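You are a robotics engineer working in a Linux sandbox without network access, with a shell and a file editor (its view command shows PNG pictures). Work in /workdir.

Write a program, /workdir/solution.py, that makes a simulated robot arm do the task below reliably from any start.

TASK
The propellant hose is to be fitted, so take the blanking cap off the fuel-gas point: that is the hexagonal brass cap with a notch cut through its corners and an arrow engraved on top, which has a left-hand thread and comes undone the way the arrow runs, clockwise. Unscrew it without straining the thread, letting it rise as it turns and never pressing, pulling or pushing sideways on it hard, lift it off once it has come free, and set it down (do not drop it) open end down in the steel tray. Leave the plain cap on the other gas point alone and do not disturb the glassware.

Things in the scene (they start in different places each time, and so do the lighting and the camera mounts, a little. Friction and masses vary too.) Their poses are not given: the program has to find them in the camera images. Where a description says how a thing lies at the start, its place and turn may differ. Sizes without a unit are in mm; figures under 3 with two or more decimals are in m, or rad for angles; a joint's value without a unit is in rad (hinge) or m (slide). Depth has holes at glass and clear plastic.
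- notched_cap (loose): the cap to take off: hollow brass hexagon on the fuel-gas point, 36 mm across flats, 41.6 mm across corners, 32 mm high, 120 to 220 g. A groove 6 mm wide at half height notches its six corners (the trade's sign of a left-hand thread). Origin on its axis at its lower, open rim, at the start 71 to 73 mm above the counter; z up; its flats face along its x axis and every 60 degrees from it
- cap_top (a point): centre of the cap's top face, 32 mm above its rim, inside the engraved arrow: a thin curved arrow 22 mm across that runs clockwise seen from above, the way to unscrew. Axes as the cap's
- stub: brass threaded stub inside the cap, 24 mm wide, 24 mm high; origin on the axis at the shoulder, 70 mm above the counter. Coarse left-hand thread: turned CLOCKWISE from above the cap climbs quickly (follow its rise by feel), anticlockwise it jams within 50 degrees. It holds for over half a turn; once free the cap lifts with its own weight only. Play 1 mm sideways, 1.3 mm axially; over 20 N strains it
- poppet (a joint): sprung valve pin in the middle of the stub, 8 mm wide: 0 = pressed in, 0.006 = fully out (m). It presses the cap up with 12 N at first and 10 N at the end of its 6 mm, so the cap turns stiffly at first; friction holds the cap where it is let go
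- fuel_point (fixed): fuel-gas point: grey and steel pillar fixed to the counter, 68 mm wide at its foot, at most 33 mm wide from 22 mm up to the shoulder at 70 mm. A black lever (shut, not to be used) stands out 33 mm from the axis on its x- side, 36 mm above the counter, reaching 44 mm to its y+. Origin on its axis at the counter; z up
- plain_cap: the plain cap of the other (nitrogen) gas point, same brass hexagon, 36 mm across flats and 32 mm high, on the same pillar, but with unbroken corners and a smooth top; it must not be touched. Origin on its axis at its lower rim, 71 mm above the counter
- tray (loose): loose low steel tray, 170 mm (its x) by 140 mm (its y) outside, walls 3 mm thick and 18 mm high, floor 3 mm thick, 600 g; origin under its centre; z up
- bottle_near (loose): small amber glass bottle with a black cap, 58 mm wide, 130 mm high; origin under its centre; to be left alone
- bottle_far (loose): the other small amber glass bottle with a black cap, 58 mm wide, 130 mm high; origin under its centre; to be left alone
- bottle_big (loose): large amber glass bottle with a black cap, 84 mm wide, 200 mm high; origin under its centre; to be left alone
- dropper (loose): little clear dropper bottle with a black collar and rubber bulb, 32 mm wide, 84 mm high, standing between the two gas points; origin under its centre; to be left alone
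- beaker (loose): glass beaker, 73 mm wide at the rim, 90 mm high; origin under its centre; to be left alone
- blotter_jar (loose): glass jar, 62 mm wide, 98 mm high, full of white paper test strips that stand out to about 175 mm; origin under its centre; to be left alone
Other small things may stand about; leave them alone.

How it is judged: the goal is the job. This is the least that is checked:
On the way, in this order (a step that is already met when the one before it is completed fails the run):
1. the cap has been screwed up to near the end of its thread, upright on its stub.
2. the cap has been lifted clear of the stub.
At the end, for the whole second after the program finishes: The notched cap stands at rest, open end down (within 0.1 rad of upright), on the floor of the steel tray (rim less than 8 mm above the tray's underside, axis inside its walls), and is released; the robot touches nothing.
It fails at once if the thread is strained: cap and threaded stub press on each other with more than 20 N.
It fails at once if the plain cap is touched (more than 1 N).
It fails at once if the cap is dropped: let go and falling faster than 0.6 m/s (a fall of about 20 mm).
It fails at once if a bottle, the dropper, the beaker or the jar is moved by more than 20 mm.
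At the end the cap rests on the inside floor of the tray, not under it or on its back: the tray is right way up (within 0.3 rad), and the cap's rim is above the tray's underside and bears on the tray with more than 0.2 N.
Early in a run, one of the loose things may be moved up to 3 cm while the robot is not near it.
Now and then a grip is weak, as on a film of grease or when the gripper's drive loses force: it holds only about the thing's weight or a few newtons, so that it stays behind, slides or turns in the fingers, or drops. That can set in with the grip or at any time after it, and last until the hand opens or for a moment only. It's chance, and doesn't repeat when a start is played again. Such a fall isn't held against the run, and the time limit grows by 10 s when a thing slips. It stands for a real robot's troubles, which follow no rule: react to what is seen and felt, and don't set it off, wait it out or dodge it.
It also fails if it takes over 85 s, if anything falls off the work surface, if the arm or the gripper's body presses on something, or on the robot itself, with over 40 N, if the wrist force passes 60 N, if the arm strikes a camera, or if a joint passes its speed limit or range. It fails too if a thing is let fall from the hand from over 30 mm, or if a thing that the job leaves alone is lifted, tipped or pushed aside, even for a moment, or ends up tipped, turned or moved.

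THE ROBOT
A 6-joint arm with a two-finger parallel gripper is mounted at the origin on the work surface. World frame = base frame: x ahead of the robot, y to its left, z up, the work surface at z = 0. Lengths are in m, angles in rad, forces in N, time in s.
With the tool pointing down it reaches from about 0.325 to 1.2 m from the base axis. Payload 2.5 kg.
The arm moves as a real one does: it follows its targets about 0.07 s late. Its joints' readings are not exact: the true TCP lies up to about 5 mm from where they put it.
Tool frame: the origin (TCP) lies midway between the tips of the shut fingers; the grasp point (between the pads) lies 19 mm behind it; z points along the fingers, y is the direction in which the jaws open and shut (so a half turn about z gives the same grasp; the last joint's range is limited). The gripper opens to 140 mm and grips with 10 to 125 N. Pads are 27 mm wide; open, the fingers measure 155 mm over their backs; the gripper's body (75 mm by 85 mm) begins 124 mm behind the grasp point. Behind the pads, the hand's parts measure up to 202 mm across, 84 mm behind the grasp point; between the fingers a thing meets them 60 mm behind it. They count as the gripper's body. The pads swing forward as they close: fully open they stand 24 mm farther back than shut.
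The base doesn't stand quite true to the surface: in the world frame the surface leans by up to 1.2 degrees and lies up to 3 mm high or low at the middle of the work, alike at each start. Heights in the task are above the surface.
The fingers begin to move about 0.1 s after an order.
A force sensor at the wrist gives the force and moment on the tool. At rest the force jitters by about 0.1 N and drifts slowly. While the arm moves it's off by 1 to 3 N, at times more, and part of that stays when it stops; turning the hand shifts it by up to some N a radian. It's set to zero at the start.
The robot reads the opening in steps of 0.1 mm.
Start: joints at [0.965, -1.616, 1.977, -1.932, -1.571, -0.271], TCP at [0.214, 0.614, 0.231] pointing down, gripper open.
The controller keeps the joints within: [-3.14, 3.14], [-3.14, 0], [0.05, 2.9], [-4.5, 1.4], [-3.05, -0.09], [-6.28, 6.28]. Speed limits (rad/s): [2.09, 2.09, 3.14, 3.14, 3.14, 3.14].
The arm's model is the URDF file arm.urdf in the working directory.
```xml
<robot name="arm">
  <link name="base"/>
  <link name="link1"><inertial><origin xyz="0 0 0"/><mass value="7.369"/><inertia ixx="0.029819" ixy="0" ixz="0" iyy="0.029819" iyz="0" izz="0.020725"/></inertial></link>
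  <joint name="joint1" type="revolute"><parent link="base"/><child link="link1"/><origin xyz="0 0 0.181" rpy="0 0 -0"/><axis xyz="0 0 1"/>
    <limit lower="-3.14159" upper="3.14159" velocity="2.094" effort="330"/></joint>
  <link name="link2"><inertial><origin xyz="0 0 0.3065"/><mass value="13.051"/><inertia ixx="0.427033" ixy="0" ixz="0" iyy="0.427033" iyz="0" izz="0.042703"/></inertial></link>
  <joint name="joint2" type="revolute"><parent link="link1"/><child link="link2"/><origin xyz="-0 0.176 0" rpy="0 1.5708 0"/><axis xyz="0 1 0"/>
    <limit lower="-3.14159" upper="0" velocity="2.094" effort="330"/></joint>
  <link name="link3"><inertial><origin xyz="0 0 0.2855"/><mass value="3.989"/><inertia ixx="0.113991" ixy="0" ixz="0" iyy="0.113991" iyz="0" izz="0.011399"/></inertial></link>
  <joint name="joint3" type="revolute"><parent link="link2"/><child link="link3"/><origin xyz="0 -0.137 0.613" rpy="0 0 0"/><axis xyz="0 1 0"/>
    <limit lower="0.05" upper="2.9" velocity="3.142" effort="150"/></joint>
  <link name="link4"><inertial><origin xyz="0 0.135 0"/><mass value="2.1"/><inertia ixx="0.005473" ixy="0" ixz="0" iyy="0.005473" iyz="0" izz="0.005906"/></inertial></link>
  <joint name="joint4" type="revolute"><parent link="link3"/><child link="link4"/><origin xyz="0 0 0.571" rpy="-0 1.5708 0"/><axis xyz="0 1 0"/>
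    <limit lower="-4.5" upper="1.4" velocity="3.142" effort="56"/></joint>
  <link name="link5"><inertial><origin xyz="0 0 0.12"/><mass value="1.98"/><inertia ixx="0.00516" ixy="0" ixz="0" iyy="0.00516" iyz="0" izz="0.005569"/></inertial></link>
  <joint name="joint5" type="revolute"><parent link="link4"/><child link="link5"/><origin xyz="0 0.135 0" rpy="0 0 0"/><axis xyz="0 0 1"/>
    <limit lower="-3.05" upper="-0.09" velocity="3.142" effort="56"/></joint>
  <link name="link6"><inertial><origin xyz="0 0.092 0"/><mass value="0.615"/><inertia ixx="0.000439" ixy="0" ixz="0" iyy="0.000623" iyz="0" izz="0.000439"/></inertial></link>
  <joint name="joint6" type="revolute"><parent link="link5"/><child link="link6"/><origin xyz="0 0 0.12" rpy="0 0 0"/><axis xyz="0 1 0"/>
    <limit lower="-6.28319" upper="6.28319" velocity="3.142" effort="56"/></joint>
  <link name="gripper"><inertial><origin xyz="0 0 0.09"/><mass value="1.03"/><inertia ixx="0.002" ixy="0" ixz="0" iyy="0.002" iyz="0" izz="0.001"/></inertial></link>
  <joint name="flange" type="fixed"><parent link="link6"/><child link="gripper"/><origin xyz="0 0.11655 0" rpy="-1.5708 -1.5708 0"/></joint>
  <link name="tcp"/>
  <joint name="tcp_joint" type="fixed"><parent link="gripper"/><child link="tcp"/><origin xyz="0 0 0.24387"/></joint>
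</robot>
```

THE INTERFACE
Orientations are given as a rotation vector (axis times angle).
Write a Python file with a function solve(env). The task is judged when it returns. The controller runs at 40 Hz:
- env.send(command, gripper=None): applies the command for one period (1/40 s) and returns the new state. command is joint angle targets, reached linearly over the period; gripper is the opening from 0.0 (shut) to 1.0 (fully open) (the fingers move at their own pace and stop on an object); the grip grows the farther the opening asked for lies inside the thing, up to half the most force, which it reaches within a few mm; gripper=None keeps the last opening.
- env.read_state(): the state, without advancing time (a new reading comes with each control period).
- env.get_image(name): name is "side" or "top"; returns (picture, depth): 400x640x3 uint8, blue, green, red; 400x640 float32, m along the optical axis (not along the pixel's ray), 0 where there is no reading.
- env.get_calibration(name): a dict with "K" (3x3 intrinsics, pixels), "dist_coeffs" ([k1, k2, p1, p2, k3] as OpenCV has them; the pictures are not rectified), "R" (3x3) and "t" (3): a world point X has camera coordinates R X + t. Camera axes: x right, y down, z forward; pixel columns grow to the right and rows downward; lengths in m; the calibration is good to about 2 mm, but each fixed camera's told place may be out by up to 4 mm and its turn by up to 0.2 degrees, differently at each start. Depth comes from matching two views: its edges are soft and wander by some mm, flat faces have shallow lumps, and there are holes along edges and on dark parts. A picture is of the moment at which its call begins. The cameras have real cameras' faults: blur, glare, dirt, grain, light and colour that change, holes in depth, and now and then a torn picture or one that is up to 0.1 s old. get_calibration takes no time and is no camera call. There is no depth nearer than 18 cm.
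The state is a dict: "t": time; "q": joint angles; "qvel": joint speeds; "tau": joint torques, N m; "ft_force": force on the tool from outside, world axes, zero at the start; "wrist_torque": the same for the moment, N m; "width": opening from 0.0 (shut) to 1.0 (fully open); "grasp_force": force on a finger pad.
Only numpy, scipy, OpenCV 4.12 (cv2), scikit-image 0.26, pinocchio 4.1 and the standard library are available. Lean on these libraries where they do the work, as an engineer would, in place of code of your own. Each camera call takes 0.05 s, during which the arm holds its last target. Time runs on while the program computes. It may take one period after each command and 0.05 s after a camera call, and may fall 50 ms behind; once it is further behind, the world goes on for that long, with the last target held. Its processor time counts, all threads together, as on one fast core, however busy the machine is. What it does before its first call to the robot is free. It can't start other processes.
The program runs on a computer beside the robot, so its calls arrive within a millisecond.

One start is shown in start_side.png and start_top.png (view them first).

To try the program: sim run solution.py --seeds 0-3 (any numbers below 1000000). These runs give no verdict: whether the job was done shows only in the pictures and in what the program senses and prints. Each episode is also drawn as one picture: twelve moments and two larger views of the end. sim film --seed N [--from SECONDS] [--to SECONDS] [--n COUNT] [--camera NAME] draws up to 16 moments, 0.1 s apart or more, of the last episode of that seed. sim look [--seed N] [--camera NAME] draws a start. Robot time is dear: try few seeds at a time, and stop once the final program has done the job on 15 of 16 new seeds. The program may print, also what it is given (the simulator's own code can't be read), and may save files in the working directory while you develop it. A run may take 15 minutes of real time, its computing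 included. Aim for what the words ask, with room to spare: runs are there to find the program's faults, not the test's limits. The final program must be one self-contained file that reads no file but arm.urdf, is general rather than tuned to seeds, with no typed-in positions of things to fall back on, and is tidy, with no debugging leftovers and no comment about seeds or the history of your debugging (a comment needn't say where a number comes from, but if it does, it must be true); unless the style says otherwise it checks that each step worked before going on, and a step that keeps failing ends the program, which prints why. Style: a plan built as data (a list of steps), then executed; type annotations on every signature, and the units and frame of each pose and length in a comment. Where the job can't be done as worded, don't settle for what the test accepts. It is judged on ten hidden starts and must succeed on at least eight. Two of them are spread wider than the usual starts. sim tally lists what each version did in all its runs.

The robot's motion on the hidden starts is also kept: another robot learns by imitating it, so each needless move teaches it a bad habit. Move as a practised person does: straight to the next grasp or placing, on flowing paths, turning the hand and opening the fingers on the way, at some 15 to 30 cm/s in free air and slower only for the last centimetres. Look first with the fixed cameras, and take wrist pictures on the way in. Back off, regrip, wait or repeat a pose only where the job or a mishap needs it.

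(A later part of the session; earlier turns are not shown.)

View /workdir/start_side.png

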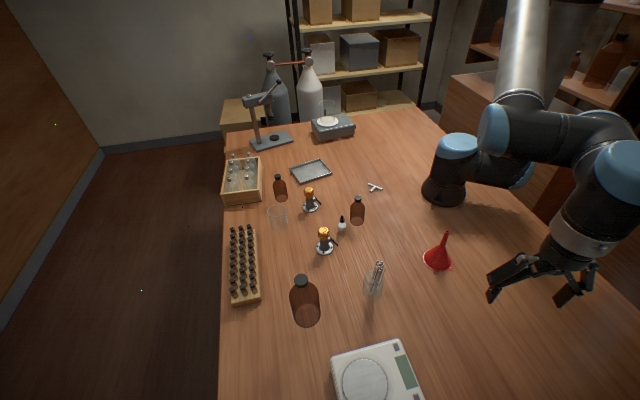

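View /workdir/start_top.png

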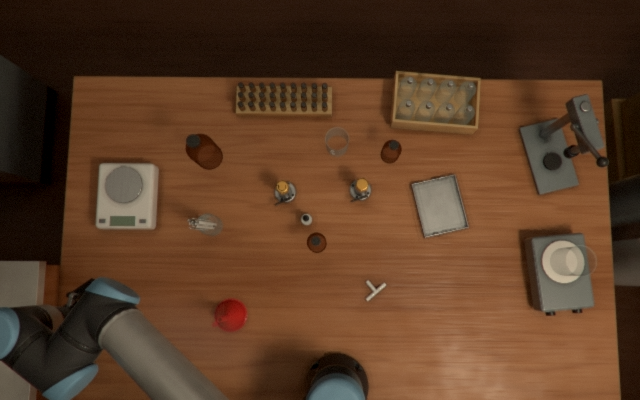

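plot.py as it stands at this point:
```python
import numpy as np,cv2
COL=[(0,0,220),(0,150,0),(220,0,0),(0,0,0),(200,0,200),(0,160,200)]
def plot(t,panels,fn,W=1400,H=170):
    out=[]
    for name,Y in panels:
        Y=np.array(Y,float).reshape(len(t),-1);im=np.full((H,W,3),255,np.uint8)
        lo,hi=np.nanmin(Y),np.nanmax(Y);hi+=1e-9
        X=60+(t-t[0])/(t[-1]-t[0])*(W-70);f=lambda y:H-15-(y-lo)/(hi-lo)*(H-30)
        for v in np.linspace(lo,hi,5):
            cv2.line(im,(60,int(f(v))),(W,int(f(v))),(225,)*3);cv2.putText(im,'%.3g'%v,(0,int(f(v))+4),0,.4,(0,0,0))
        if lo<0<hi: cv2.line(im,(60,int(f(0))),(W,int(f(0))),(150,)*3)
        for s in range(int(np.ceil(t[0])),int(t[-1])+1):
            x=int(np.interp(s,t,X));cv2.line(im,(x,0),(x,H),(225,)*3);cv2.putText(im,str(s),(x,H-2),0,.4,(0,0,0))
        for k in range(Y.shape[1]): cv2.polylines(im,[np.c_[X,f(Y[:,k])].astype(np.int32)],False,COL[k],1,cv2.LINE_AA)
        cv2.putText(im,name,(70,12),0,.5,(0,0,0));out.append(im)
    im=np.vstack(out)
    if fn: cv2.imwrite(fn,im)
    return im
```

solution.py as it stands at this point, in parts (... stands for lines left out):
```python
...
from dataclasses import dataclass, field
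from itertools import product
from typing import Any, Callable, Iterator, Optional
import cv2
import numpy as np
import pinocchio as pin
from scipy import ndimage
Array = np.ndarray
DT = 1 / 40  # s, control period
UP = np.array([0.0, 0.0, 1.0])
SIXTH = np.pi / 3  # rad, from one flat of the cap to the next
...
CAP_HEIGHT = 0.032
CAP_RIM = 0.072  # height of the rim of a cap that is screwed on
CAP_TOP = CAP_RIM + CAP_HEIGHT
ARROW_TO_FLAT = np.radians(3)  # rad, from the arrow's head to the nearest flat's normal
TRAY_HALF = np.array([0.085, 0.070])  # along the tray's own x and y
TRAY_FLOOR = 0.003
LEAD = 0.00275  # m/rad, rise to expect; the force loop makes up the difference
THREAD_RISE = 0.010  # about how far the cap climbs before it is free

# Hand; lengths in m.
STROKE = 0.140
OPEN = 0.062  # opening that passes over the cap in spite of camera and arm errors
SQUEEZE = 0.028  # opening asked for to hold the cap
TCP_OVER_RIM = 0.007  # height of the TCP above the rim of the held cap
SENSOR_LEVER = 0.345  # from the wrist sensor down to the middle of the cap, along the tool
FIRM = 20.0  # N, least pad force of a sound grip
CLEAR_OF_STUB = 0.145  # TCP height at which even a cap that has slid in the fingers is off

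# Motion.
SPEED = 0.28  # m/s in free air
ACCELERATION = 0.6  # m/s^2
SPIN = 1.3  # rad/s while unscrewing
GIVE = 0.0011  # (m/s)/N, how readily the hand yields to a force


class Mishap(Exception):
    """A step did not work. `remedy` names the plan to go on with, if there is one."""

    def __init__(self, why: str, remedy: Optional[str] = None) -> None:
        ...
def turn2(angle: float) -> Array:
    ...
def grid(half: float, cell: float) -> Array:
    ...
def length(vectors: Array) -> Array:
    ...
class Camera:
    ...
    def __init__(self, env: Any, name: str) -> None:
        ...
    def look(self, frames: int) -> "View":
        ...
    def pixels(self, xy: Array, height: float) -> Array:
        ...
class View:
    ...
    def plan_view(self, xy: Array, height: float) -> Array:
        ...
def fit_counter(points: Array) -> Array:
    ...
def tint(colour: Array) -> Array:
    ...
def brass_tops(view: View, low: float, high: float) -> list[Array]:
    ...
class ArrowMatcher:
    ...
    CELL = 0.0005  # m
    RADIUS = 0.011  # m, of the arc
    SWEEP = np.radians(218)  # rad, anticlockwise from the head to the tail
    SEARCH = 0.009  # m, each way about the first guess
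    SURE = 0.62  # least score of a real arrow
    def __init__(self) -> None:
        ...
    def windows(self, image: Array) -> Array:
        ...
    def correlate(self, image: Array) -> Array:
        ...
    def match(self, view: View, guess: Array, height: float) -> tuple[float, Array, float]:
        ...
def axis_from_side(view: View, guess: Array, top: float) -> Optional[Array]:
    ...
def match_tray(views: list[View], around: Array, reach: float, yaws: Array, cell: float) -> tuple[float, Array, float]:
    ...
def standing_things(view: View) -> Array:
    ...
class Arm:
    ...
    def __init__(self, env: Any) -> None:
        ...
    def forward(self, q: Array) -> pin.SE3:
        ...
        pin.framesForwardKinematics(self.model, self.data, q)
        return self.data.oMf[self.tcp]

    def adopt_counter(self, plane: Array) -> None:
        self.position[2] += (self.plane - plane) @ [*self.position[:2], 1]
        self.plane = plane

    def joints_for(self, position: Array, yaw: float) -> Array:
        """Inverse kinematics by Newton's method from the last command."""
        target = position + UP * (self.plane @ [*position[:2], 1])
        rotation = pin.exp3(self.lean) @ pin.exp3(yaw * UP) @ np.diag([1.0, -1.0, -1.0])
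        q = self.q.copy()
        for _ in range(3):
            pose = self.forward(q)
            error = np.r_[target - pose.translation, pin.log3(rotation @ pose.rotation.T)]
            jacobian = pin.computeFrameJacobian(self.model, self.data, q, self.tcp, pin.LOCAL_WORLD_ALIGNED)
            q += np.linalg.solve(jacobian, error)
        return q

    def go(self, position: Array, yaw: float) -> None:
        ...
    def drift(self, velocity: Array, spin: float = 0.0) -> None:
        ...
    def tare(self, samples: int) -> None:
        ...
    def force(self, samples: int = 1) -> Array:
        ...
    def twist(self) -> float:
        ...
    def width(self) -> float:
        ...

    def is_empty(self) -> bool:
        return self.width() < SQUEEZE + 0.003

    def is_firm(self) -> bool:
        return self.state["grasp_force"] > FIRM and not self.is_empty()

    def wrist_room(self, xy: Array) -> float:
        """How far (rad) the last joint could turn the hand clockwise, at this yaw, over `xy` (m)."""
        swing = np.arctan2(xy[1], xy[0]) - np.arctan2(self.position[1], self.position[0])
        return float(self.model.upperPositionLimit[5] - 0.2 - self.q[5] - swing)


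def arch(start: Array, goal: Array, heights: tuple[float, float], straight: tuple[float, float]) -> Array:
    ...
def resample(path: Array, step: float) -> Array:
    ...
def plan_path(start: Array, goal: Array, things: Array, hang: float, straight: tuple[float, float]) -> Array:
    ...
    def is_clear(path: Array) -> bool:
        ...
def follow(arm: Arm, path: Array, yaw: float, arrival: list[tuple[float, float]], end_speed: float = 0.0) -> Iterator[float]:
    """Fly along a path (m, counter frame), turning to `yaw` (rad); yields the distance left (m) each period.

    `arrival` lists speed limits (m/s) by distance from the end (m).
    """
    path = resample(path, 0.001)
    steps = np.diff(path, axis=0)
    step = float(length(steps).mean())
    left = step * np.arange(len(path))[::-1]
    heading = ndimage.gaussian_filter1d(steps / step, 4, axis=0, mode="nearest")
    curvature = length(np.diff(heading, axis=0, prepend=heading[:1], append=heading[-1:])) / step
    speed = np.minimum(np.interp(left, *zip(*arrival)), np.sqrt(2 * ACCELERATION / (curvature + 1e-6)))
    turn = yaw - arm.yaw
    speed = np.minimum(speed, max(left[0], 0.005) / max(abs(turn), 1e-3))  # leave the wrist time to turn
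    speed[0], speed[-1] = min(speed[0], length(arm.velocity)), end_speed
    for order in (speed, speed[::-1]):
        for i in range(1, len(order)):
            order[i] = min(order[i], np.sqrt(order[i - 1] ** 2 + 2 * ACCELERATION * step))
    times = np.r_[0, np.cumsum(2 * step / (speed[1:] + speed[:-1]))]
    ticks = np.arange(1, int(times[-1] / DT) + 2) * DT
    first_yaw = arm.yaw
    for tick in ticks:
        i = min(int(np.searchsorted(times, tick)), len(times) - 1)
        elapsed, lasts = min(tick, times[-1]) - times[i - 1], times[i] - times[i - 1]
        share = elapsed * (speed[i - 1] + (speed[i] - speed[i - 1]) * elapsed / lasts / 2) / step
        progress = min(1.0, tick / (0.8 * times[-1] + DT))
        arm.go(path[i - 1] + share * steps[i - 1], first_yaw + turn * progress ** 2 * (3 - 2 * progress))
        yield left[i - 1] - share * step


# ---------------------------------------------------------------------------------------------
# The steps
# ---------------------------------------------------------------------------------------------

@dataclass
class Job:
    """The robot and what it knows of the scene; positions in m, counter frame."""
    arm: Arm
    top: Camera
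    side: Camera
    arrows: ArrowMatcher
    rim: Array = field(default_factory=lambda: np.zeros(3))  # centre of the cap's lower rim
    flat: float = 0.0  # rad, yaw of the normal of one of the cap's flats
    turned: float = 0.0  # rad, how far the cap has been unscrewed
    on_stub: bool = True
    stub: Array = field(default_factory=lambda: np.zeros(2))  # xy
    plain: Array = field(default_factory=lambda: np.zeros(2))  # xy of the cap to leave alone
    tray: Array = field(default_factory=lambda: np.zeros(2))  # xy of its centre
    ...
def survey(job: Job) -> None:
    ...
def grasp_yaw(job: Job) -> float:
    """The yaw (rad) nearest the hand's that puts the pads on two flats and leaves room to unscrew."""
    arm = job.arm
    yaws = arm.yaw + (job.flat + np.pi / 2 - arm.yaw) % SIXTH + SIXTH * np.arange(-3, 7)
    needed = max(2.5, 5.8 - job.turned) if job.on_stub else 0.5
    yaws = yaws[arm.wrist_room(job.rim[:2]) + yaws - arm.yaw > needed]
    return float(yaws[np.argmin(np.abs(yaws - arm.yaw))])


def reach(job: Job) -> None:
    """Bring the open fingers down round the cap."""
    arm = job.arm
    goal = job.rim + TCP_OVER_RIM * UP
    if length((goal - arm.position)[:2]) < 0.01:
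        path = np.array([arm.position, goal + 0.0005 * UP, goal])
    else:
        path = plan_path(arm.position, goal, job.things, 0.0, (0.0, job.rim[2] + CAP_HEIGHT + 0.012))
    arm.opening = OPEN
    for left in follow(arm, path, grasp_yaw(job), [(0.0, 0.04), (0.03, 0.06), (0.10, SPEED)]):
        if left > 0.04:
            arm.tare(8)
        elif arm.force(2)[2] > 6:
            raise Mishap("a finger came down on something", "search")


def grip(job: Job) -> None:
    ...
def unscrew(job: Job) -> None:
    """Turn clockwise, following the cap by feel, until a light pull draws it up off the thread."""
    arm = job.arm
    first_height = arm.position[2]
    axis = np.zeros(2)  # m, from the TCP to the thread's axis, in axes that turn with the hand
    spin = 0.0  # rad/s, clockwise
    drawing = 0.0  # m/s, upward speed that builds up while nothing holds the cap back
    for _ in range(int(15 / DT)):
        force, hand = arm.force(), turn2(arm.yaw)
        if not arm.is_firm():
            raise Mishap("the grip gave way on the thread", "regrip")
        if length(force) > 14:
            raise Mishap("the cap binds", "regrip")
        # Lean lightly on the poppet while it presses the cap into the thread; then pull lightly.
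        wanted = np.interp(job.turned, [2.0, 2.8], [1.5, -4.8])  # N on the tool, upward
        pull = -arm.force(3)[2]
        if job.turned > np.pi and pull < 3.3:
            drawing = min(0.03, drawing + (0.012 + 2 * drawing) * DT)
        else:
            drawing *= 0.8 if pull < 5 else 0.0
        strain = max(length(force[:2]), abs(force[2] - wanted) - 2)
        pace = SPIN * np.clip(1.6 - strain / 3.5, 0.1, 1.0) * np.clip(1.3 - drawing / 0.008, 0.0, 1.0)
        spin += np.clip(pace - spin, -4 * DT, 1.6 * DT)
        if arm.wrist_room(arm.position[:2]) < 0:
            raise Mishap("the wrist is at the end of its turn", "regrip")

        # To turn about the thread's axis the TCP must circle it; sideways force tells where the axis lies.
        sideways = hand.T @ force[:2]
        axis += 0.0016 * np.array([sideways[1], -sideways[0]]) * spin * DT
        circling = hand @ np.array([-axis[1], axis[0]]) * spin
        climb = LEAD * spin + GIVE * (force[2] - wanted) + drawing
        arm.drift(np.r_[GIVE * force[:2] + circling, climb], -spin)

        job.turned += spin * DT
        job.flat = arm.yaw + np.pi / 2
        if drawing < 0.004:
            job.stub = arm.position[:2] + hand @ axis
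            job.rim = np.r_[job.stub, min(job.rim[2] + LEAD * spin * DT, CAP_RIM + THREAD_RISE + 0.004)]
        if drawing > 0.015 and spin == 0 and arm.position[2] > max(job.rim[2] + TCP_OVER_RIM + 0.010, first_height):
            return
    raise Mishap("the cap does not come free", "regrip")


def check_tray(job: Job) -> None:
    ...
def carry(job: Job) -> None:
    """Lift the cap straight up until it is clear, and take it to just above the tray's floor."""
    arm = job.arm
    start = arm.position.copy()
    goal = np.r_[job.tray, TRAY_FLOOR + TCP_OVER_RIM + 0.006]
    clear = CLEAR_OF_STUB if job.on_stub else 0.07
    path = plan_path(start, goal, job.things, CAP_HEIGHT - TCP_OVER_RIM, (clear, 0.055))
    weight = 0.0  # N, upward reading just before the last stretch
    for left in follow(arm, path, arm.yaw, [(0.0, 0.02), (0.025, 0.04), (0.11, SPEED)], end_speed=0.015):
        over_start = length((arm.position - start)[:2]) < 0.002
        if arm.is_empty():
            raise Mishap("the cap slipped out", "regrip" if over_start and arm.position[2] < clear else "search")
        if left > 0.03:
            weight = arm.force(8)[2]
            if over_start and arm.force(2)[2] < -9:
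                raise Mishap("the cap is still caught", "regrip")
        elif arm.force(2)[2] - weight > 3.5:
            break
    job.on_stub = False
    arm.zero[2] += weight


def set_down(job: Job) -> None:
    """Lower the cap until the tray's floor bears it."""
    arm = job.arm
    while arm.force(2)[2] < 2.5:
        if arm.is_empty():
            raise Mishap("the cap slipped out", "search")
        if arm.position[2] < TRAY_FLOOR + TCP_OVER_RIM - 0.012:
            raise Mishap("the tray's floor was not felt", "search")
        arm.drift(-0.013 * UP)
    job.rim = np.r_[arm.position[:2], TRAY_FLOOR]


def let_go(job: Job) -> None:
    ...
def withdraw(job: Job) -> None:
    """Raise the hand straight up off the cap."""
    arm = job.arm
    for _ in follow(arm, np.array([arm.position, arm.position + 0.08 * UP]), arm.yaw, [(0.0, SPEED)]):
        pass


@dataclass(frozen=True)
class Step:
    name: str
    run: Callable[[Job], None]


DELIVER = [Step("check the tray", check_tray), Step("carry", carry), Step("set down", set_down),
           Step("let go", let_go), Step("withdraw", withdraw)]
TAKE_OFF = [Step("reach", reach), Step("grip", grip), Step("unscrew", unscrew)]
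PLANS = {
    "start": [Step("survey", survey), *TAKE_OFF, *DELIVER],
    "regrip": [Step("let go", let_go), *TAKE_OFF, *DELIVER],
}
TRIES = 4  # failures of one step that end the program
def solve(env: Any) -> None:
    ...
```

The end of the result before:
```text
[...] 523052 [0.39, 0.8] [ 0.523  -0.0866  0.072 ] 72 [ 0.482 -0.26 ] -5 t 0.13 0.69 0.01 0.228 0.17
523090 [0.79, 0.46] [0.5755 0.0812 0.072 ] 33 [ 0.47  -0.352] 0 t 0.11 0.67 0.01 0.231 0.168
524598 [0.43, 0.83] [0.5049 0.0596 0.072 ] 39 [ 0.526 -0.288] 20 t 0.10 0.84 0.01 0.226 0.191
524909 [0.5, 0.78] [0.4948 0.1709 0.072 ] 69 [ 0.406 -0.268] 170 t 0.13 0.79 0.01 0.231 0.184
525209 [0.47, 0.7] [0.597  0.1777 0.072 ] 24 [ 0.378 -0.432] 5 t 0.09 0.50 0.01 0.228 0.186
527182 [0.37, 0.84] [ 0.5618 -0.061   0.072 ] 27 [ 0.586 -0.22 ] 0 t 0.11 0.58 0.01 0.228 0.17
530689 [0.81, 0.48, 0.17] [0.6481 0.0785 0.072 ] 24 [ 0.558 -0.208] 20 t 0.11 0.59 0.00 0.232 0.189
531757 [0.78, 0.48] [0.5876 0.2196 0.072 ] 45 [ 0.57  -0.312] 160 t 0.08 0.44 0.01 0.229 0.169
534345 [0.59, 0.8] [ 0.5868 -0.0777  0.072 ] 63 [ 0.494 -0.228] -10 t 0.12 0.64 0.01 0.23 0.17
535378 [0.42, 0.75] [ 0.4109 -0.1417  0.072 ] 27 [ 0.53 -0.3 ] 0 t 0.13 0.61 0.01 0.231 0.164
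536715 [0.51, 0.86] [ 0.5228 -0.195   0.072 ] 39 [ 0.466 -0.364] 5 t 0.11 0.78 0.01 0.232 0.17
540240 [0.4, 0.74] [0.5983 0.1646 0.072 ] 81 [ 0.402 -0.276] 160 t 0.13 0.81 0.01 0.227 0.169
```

```bash
cd /workdir; mkdir -p logs; cat > dbg.py <<'E'
import sys;sys.path.insert(0,'/workdir')
import numpy as np,pickle,solution as S
HOOK=None
def solve(env):
    L=[];J={};ev=[];IM=[]
    go=S.Arm.go
    def go2(a,p,*r,**k):
        if HOOK: HOOK(J,a)
        go(a,p,*r,**k);s=dict(a.state);s.update(p=a.position.copy(),yaw=a.yaw,g=a.opening,F=a.force(),step=J.get('s'));L.append(s)
    S.Arm.go=go2
    def wrap(st):
        def run(job):
            J['s']=st.name;J['job']=job;ev.append('%s %.1f'%(st.name,env.read_state()['t']))
            try: st.run(job)
            finally:
                if st.name=='survey': J['stub0']=job.stub.copy();J['tray0']=job.tray.copy()
                if st.name=='grip': ev.append('[w %.1f f %.0f]'%(job.arm.width()*1e3,job.arm.state['grasp_force']))
                if st.name=='unscrew': ev.append('[turned %.2f err %s]'%(job.turned,((job.stub-J['stub0'])*1e3).round(1)))
                if st.name=='check the tray': ev.append('[moved %s]'%((job.tray-J['tray0'])*1e3).round())
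                if st.name=='set down': ev.append('[z %.1f]'%(job.arm.position[2]*1e3))
        return S.Step(st.name,run)
    for k in S.PLANS: S.PLANS[k]=[wrap(s) for s in S.PLANS[k]]
    class Env:
        def __getattr__(s,n): return getattr(env,n)
        def get_image(s,n):
            r=env.get_image(n);IM.append((J.get('s'),n,r));return r
    try: S.solve(Env())
    finally:
        tag='%d'%(abs(env.get_calibration('top')['t'][1])*1e6);print(tag,', '.join(ev))
        u=[s for s in L if s['step'] in('grip','unscrew')]
        if u: F=np.array([s['F'] for s in u]);print('side max %.1f z %.1f..%.1f'%(np.hypot(F[:,0],F[:,1]).max(),F[:,2].min(),F[:,2].max()))
        IM+=[('end',n,env.get_image(n)) for n in('top','side')]
        pickle.dump((L,IM,{n:env.get_calibration(n) for n in('top','side')}),open('/workdir/logs/%s.pkl'%tag,'wb'))
E
cat > v5.py <<'E'
import pickle,numpy as np,sys
from plot import plot
for j,f in enumerate(sys.argv[1:]):
    L=pickle.load(open('logs/%s.pkl'%f,'rb'))[0];g=lambda k:np.array([s[k] for s in L]);y=g('yaw');F=g('F')
    Ft=np.c_[F[:,0]*np.cos(y)+F[:,1]*np.sin(y),F[:,0]*np.sin(y)-F[:,1]*np.cos(y),F[:,2]]
    v=np.linalg.norm(np.gradient(g('p'),axis=0),axis=1)*40
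    plot(g('t'),[('F tool',Ft),('Mz',g('wrist_torque')[:,2]),('turn',y[0]-y),('z',g('p')[:,2]*1e3),('speed',v),('w',np.clip(np.c_[g('width')*140,g('g')*1e3],0,70)),('grip',g('grasp_force'))],'pics/e%d.png'%j,H=150)
E
sim run dbg.py --seeds 0-3
```

```text
seed 0: ran (17.33 s, 0.13 s of it while the program computed)
  peaks (forces smoothed over 0.04 s; joint_speed as a share of its limit): {'wrist_N': 19.59, 'joint_speed': 0.42}
  printed:
    The notched cap stands in the tray.
    528246 survey 0.0, reach 0.5, grip 3.5, [w 33.7 f 61], unscrew 5.4, [turned 4.79 err [-1.7 -0.1]], check the tray 9.9, [moved [  4. -20.]], carry 10.0, set down 14.5, [z 12.7], let go 14.8, withdraw 15.2
    side max 4.4 z -5.5..3.7
seed 1: ran (17.17 s, 0.07 s of it while the program computed)
  peaks (forces smoothed over 0.04 s; joint_speed as a share of its limit): {'wrist_N': 19.15, 'joint_speed': 0.42}
  printed:
    The notched cap stands in the tray.
    526152 survey 0.0, reach 0.4, grip 4.6, [w 33.6 f 61], unscrew 6.5, [turned 4.77 err [ 3.5 -3. ]], check the tray 11.1, [moved [24. -8.]], carry 11.2, set down 14.3, [z 12.4], let go 14.6, withdraw 15.0
    side max 3.2 z -6.1..4.5
seed 2: ran (16.77 s, 0.1 s of it while the program computed)
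  peaks (forces smoothed over 0.04 s; joint_speed as a share of its limit): {'wrist_N': 27.0, 'joint_speed': 0.42}
  printed:
    The notched cap stands in the tray.
    530976 survey 0.1, reach 0.5, grip 3.3, [w 33.6 f 61], unscrew 5.2, [turned 4.86 err [-7.9 -1.7]], check the tray 10.2, [moved [12.  8.]], carry 10.2, set down 13.9, [z 12.1], let go 14.2, withdraw 14.6
    side max 4.7 z -5.6..5.0
seed 3: ran (17.14 s, 0.27 s of it while the program computed)
  peaks (forces smoothed over 0.04 s; joint_speed as a share of its limit): {'wrist_N': 17.02, 'joint_speed': 0.41}
  printed:
    The notched cap stands in the tray.
    508832 survey 0.1, reach 0.6, grip 4.4, [w 33.3 f 61], unscrew 6.4, [turned 4.88 err [-0.7 -0.9]], check the tray 11.0, [moved [20. -8.]], carry 11.1, set down 14.3, [z 11.8], let go 14.6, withdraw 15.0
    side max 4.7 z -6.2..5.2
seed 0 drawn, picture: /workdir/pics/film_32_0.png
seed 1 drawn, picture: /workdir/pics/film_32_1.png
seed 2 drawn, picture: /workdir/pics/film_32_2.png
seed 3 drawn, picture: /workdir/pics/film_32_3.png
4 run
```

```bash
cd /workdir; python3 v5.py 530976 528246
```

View /workdir/pics/e0.png

View /workdir/pics/film_32_2.png

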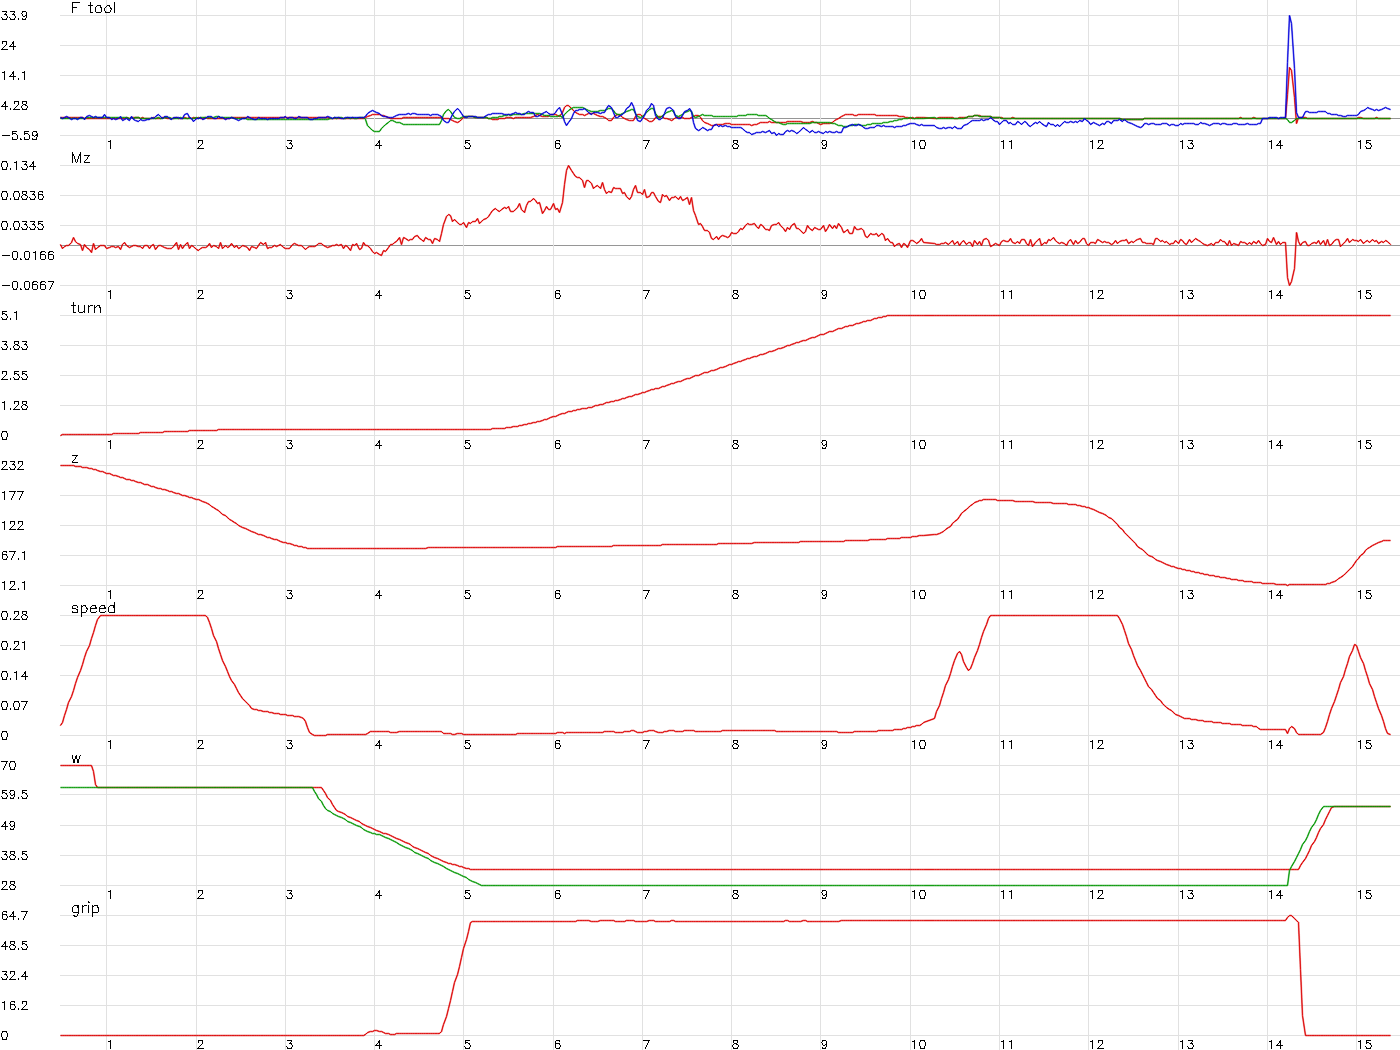

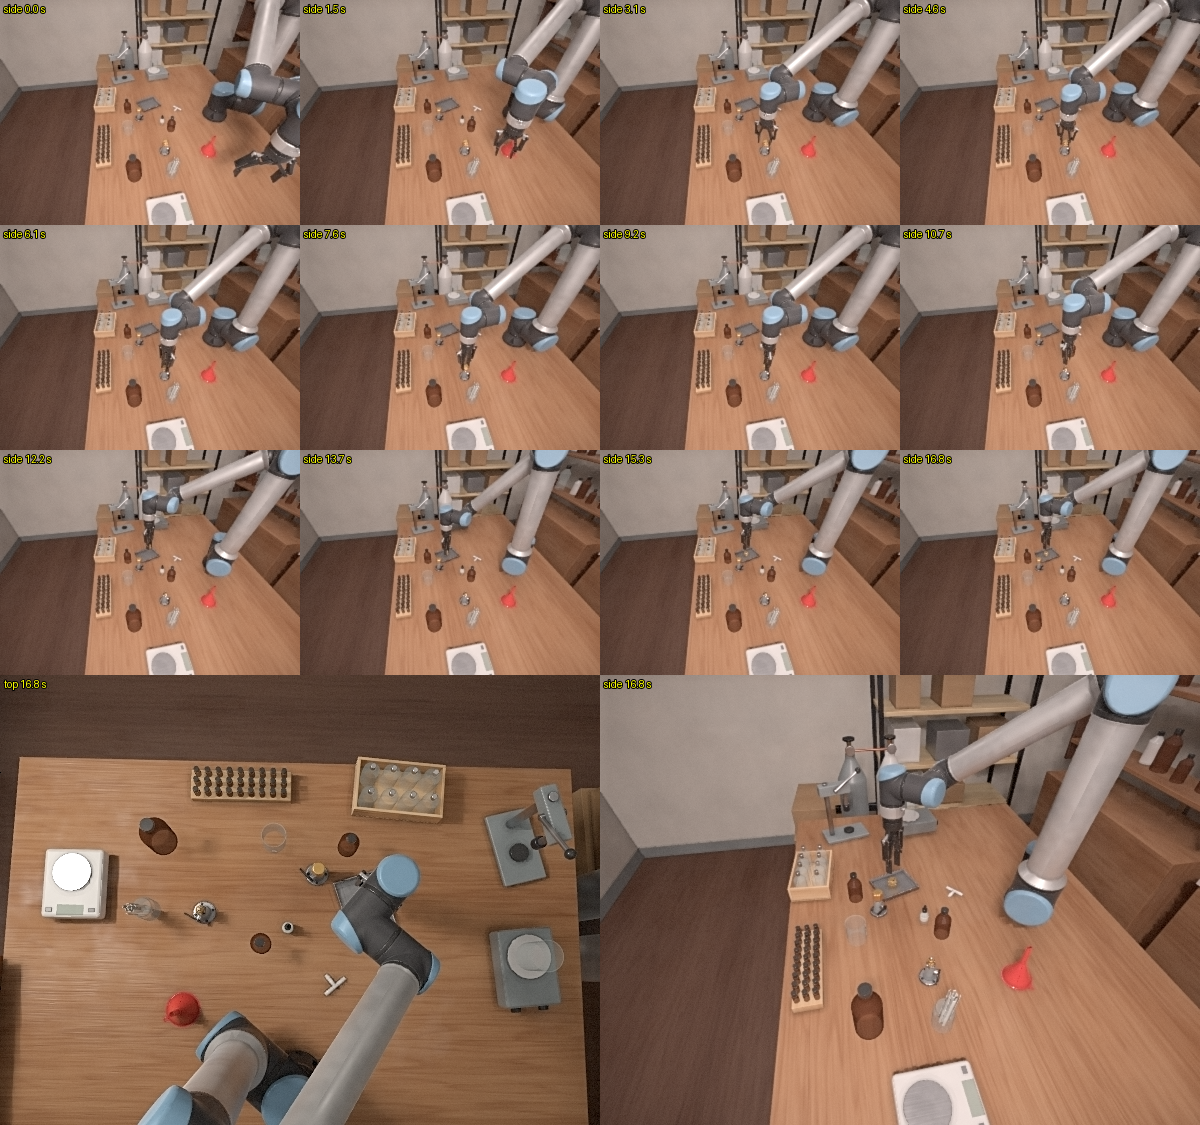

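```bash
cd /workdir; python3 - <<'E'
s=open('solution.py').read()
def rep(a,b):
    global s
    assert s.count(a)==1,(s.count(a),a);s=s.replace(a,b)
rep('''GIVE = 0.0011  # (m/s)/N, how readily the hand yields to a force''','''GIVE = np.array([0.0011, 0.0011, 0.0005])  # (m/s)/N, how the hand yields; it is stiffer along z''')
rep('''THREAD_RISE = 0.010  # about how far the cap climbs before it is free''','''THREAD_TURN = 3.9  # rad, least turn after which the cap may be free
FREE_RIM = 0.084  # about the height at which the rim of an unscrewed cap rests''')
rep('''FIRM = 20.0  # N, least pad force of a sound grip
''','''FIRM = 20.0  # N, least pad force of a sound grip
LIGHT = 14.0  # N, pad force for setting down: the cap slides before it is pressed hard
''')
rep('''        return self.width() < SQUEEZE + 0.003
''','''        return self.width() < SQUEEZE + 0.003

    def ease_grip(self) -> None:
        """Move the opening one period's worth towards a light hold."""
        excess = self.state["grasp_force"] - LIGHT
        if excess > 30:
            self.opening = max(self.opening, self.width())
        else:
            self.opening = max(SQUEEZE, self.opening + 0.00025 * excess * DT)
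''')
rep('''    def wrist_room(''','''    def hides(self, position: Array, eye: Array, spot: Array) -> bool:
        """Would the arm, with its TCP at `position`, hide the counter round `spot` from `eye`? All in m."""
        q = self.joints_for(position, self.yaw, iterations=8)
        tcp = self.forward(q).translation
        links = resample(np.array([joint.translation for joint in self.data.oMi][2:] + [tcp]), 0.03)
        scale = eye[2] / (eye[2] - links[:, 2])
        shadows = eye[:2] + (links[:, :2] - eye[:2]) * scale[:, None]
        return bool(np.any(length(shadows - spot[:2]) < 0.07 * scale + 0.12))

    def wrist_room(''')
rep('def joints_for(self, position: Array, yaw: float) -> Array:','def joints_for(self, position: Array, yaw: float, iterations: int = 3) -> Array:')
rep('''        for _ in range(3):
            pose''','''        for _ in range(iterations):
            pose''')
rep('''    plain: Array = field(default_factory=lambda: np.zeros(2))  # xy of the cap to leave alone
''','')
rep('''        if job.turned > np.pi and pull < 3.3:
            drawing = min(0.03, drawing + (0.012 + 2 * drawing) * DT)
        else:
            drawing *= 0.8 if pull < 5 else 0.0
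''','''        if job.turned > THREAD_TURN and pull < 3.3:
            drawn += drawing * DT
            drawing = min(drawing + (0.012 + 3 * drawing) * DT, 0.03 if drawn > 0.002 else 0.005)
        elif pull < 5:
            drawing *= 0.8
        else:
            drawing = drawn = 0.0
''')
rep('''    for _ in range(int(15 / DT)):''','''    drawn = 0.0  # m, gained that way; it stays slow until this is more than the thread's play
    for _ in range(int(15 / DT)):''')
rep('[2.0, 2.8], [1.5, -4.8])','[1.9, 2.6], [1.0, -4.8])')
rep('''np.clip(1.3 - drawing / 0.008, 0.0, 1.0)''','''np.clip(1.2 - drawing / 0.008, 0.0, 1.0)''')
rep('''        climb = LEAD * spin + GIVE * (force[2] - wanted) + drawing
        arm.drift(np.r_[GIVE * force[:2] + circling, climb], -spin)''','''        arm.drift(GIVE * (force - wanted * UP) + np.r_[circling, LEAD * spin + drawing], -spin)''')
rep('''        if drawing < 0.004:
            job.stub = arm.position[:2] + hand @ axis
            job.rim = np.r_[job.stub, min(job.rim[2] + LEAD * spin * DT, CAP_RIM + THREAD_RISE + 0.004)]
        if drawing > 0.015 and spin == 0 and arm.position[2] > max(job.rim[2] + TCP_OVER_RIM + 0.010, first_height):
            return''','''        if drawn == 0:
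            job.stub = arm.position[:2] + hand @ axis
            job.rim = np.r_[job.stub, min(job.rim[2] + LEAD * spin * DT, FREE_RIM)]
        if drawn > 0.008 and spin == 0:
            return''')
rep('''    first_height = arm.position[2]
''','')
rep('''    goal = np.r_[job.tray, TRAY_FLOOR + TCP_OVER_RIM + 0.006]''','''    goal = np.r_[job.tray, LANDING + 0.003]''')
rep('''CLEAR_OF_STUB = ''','''LANDING = TRAY_FLOOR + TCP_OVER_RIM + 0.002  # TCP height at touch-down; the pads swing forward as they close
CLEAR_OF_STUB = ''')
rep('''[(0.0, 0.02), (0.025, 0.04), (0.11, SPEED)], end_speed=0.015):''','''[(0.0, 0.02), (0.025, 0.05), (0.11, SPEED)], end_speed=0.008):''')
rep('''        if left > 0.03:
            weight = arm.force(8)[2]
            if over_start and arm.force(2)[2] < -9:
                raise Mishap("the cap is still caught", "regrip")
        elif arm.force(2)[2] - weight > 3.5:
            break
    job.on_stub = False
''','''        if over_start and arm.force(2)[2] < -9:
            raise Mishap("the cap is still caught", "regrip")
        if not over_start:
            job.rim = arm.position - TCP_OVER_RIM * UP
        if left < 0.10:
            arm.ease_grip()
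        if left > 0.03:
            weight = arm.force(8)[2]
        elif arm.force()[2] - weight > 3.5:
            break
''')
rep('''    while arm.force(2)[2] < 2.5:''','''    while arm.force()[2] < 2.5:''')
rep('''< TRAY_FLOOR + TCP_OVER_RIM - 0.012:''','''< LANDING - 0.012:''')
rep('''        arm.drift(-0.013 * UP)
    job.rim = np.r_[arm.position[:2], TRAY_FLOOR]
''','''        arm.ease_grip()
        arm.drift(-0.008 * UP)
    job.rim = arm.position + (TRAY_FLOOR - LANDING) * UP
''')
rep('''@dataclass(frozen=True)
class Step''','''def confirm(job: Job) -> None:
    """The cap must have touched down at the floor's height, and brass must be seen standing there."""
    if abs(job.rim[2] - TRAY_FLOOR) > 0.006:
        raise Mishap("the cap touched down at an odd height", "search")
    for camera in (job.side, job.top):
        view = camera.look(1)
        there = (length(view.points[..., :2] - job.rim[:2]) < 0.03) & (np.abs(view.points[..., 2] - 0.03) < 0.015)
        shares = tint(view.colour[there])
        if np.sum(shares[:, 1] - shares[:, 0] > 0.06) > 8:
            return
    raise Mishap("the cap can't be seen where it was set down", "search")


def ease_down(job: Job) -> None:
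    """If the cap is still in the fingers above where it was taken from, lower it before they open."""
    arm = job.arm
    while not arm.is_empty() and arm.position[2] > job.rim[2] + TCP_OVER_RIM and arm.force(2)[2] < 2:
        gap = arm.position[2] - job.rim[2] - TCP_OVER_RIM
        arm.drift(GIVE * arm.force() - np.clip(2 * gap, 0.005, 0.03) * UP)


def stand_aside(job: Job) -> None:
    """Take the hand to the nearest place from which the arm doesn't hide the lost cap."""
    arm = job.arm
    if not arm.is_empty() and arm.state["grasp_force"] > 1:
        let_go(job)
    arm.opening = min(arm.opening, OPEN)
    places = [np.r_[xy, 0.25] for xy in arm.position[:2] + grid(0.4, 0.05).reshape(-1, 2)
              if 0.4 < length(xy) < 0.75 and abs(np.arctan2(xy[1], xy[0])) < 1.0]
    for place in sorted(places, key=lambda place: length(place - arm.position)):
        if not arm.hides(place, job.top.place, job.rim):
            path = plan_path(arm.position, place, job.things, 0.0, (job.rim[2] + 0.05 if job.rim[2] < 0.1 else 0.0, 0.0))
            for _ in follow(arm, path, arm.yaw, [(0.0, SPEED)]):
                pass
            return
    raise Mishap("the arm can't get out of the camera's way")


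def find_cap(job: Job) -> None:
    """Look for the cap on its stub, in the tray and on the counter."""
    check_tray(job)
    top, side = job.top.look(5), job.side.look(2)
    guesses = [centre for centre in brass_tops(top, 0.095, 0.135) if length(centre[:2] - job.stub) < 0.02]
    guesses += [centre for centre in brass_tops(top, 0.022, 0.055) if length(centre[:2] - job.rim[:2]) < 0.35
                and length(centre[:2] - job.stub) > 0.03]
    matches = [(*job.arrows.match(top, centre, centre[2] + 0.003), centre[2] + 0.003) for centre in guesses]
    if not matches or max(match[0] for match in matches) < ArrowMatcher.SURE:
        raise Mishap("no upright cap is to be seen", "look again")
    _, axis, job.flat, height = max(matches, key=lambda match: match[0])
    job.on_stub = height > 0.08
    if job.on_stub:
        job.rim = np.r_[job.stub, np.clip(height - CAP_HEIGHT, CAP_RIM, FREE_RIM + 0.01)]
        raise Mishap("the cap is on its stub", "take off")
    second_opinion = axis_from_side(side, axis, height)
    job.rim = np.r_[axis if second_opinion is None else (axis + second_opinion) / 2, 0.0]
    in_tray = np.all(np.abs((job.rim[:2] - job.tray) @ turn2(job.tray_yaw)) < TRAY_HALF - 0.017)
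    if not in_tray:
        raise Mishap("the cap stands outside the tray", "fetch")


@dataclass(frozen=True)
class Step''')
rep('Step("withdraw", withdraw)]','Step("withdraw", withdraw), Step("confirm", confirm)]')
rep('''    "regrip": [Step("let go", let_go), *TAKE_OFF, *DELIVER],
''','''    "regrip": [Step("ease down", ease_down), Step("let go", let_go), *TAKE_OFF, *DELIVER],
    "search": [Step("stand aside", stand_aside), Step("find the cap", find_cap)],
    "look again": [Step("find the cap", find_cap)],
    "take off": [*TAKE_OFF, *DELIVER],
    "fetch": [Step("reach", reach), Step("grip", grip), *DELIVER],
''')
rep('''    arm = job.arm
    axis = np.zeros(2)''','''    if not job.on_stub:
        return
    arm = job.arm
    axis = np.zeros(2)''')
open('solution.py','w').write(s)
E
sim run dbg.py --seeds 4-11 | grep -v -e drawn -e printed
```

```text
seed 4: ran (17.5 s, 0.35 s of it while the program computed)
  peaks (forces smoothed over 0.04 s; joint_speed as a share of its limit): {'wrist_N': 5.87, 'joint_speed': 0.41}
    The notched cap stands in the tray.
    530689 survey 0.1, reach 0.7, grip 4.4, [w 34.2 f 61], unscrew 6.3, [turned 4.99 err [1.6 5.2]], check the tray 11.4, [moved [16. -8.]], carry 11.5, set down 14.4, [z 10.8], let go 15.0, withdraw 15.3, confirm 16.1
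    side max 4.3 z -5.6..3.8
seed 5: ran (16.92 s, 0.25 s of it while the program computed)
  peaks (forces smoothed over 0.04 s; joint_speed as a share of its limit): {'wrist_N': 12.76, 'joint_speed': 0.42}
    The notched cap stands in the tray.
    517923 survey 0.1, reach 0.6, grip 4.7, [w 33.9 f 61], unscrew 6.5, [turned 4.99 err [ 1.9 -0.4]], check the tray 11.4, [moved [-24.   8.]], carry 11.5, set down 13.9, [z 11.0], let go 14.4, withdraw 14.7, confirm 15.5
    side max 4.0 z -6.5..3.6
seed 6: ran (17.53 s, 0.41 s of it while the program computed)
  peaks (forces smoothed over 0.04 s; joint_speed as a share of its limit): {'wrist_N': 9.58, 'joint_speed': 0.41}
    The notched cap stands in the tray.
    531757 survey 0.2, reach 0.7, grip 3.9, [w 33.8 f 61], unscrew 5.8, [turned 4.84 err [-0.9  0.8]], check the tray 10.5, [moved [24. -4.]], carry 10.6, set down 14.3, [z 9.8], let go 14.9, withdraw 15.3, confirm 16.0
    side max 4.2 z -5.4..4.3
seed 7: ran (16.93 s, 0.18 s of it while the program computed)
  peaks (forces smoothed over 0.04 s; joint_speed as a share of its limit): {'wrist_N': 12.55, 'joint_speed': 0.42}
    The notched cap stands in the tray.
    524598 survey 0.1, reach 0.5, grip 4.0, [w 33.5 f 61], unscrew 5.9, [turned 4.89 err [-1.9  1.2]], check the tray 10.7, [moved [-12.  -8.]], carry 10.8, set down 13.9, [z 11.0], let go 14.4, withdraw 14.7, confirm 15.5
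    side max 4.6 z -5.4..3.8
seed 8: ran (17.27 s, 0.12 s of it while the program computed)
  peaks (forces smoothed over 0.04 s; joint_speed as a share of its limit): {'wrist_N': 8.48, 'joint_speed': 0.41}
    The notched cap stands in the tray.
    524909 survey 0.0, reach 0.5, grip 3.6, [w 34.3 f 61], unscrew 5.4, [turned 4.82 err [-1.7  5.8]], check the tray 10.6, [moved [16.  4.]], carry 10.7, set down 14.2, [z 10.2], let go 14.8, withdraw 15.1, confirm 15.8
    side max 4.6 z -5.6..3.5
seed 9: ran (18.92 s, 0.07 s of it while the program computed)
  peaks (forces smoothed over 0.04 s; joint_speed as a share of its limit): {'wrist_N': 9.57, 'joint_speed': 0.41}
    At 'grip': the grip is weak; going on with 'regrip'.
    The notched cap stands in the tray.
    534345 survey 0.0, reach 0.4, grip 4.5, [w 35.7 f 9], ease down 6.3, let go 6.3, reach 6.7, grip 6.8, [w 33.6 f 61], unscrew 8.7, [turned 4.68 err [-4.9  1. ]], check the tray 13.3, [moved [16.  0.]], carry 13.4, set down 15.9, [z 11.0], let go 16.4, withdraw 16.7, confirm 17.5
    side max 4.2 z -5.2..4.7
seed 10: ran (17.07 s, 0.22 s of it while the program computed)
  peaks (forces smoothed over 0.04 s; joint_speed as a share of its limit): {'wrist_N': 18.3, 'joint_speed': 0.41}
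    The notched cap stands in the tray.
    504470 survey 0.1, reach 0.6, grip 4.2, [w 33.6 f 61], unscrew 6.1, [turned 4.97 err [-1.3  0.9]], check the tray 11.0, [moved [  4. -20.]], carry 11.1, set down 14.1, [z 11.4], let go 14.5, withdraw 14.9, confirm 15.6
    side max 4.4 z -5.4..4.2
seed 11: ran (17.95 s, 0.05 s of it while the program computed)
  peaks (forces smoothed over 0.04 s; joint_speed as a share of its limit): {'wrist_N': 6.27, 'joint_speed': 0.41}
    The notched cap stands in the tray.
    525209 survey 0.1, reach 0.4, grip 3.7, [w 34.2 f 61], unscrew 5.6, [turned 5.01 err [0.6 5.2]], check the tray 10.8, [moved [-12.  28.]], carry 10.9, set down 14.9, [z 10.8], let go 15.4, withdraw 15.8, confirm 16.5
    side max 4.2 z -6.0..3.8
8 run
```

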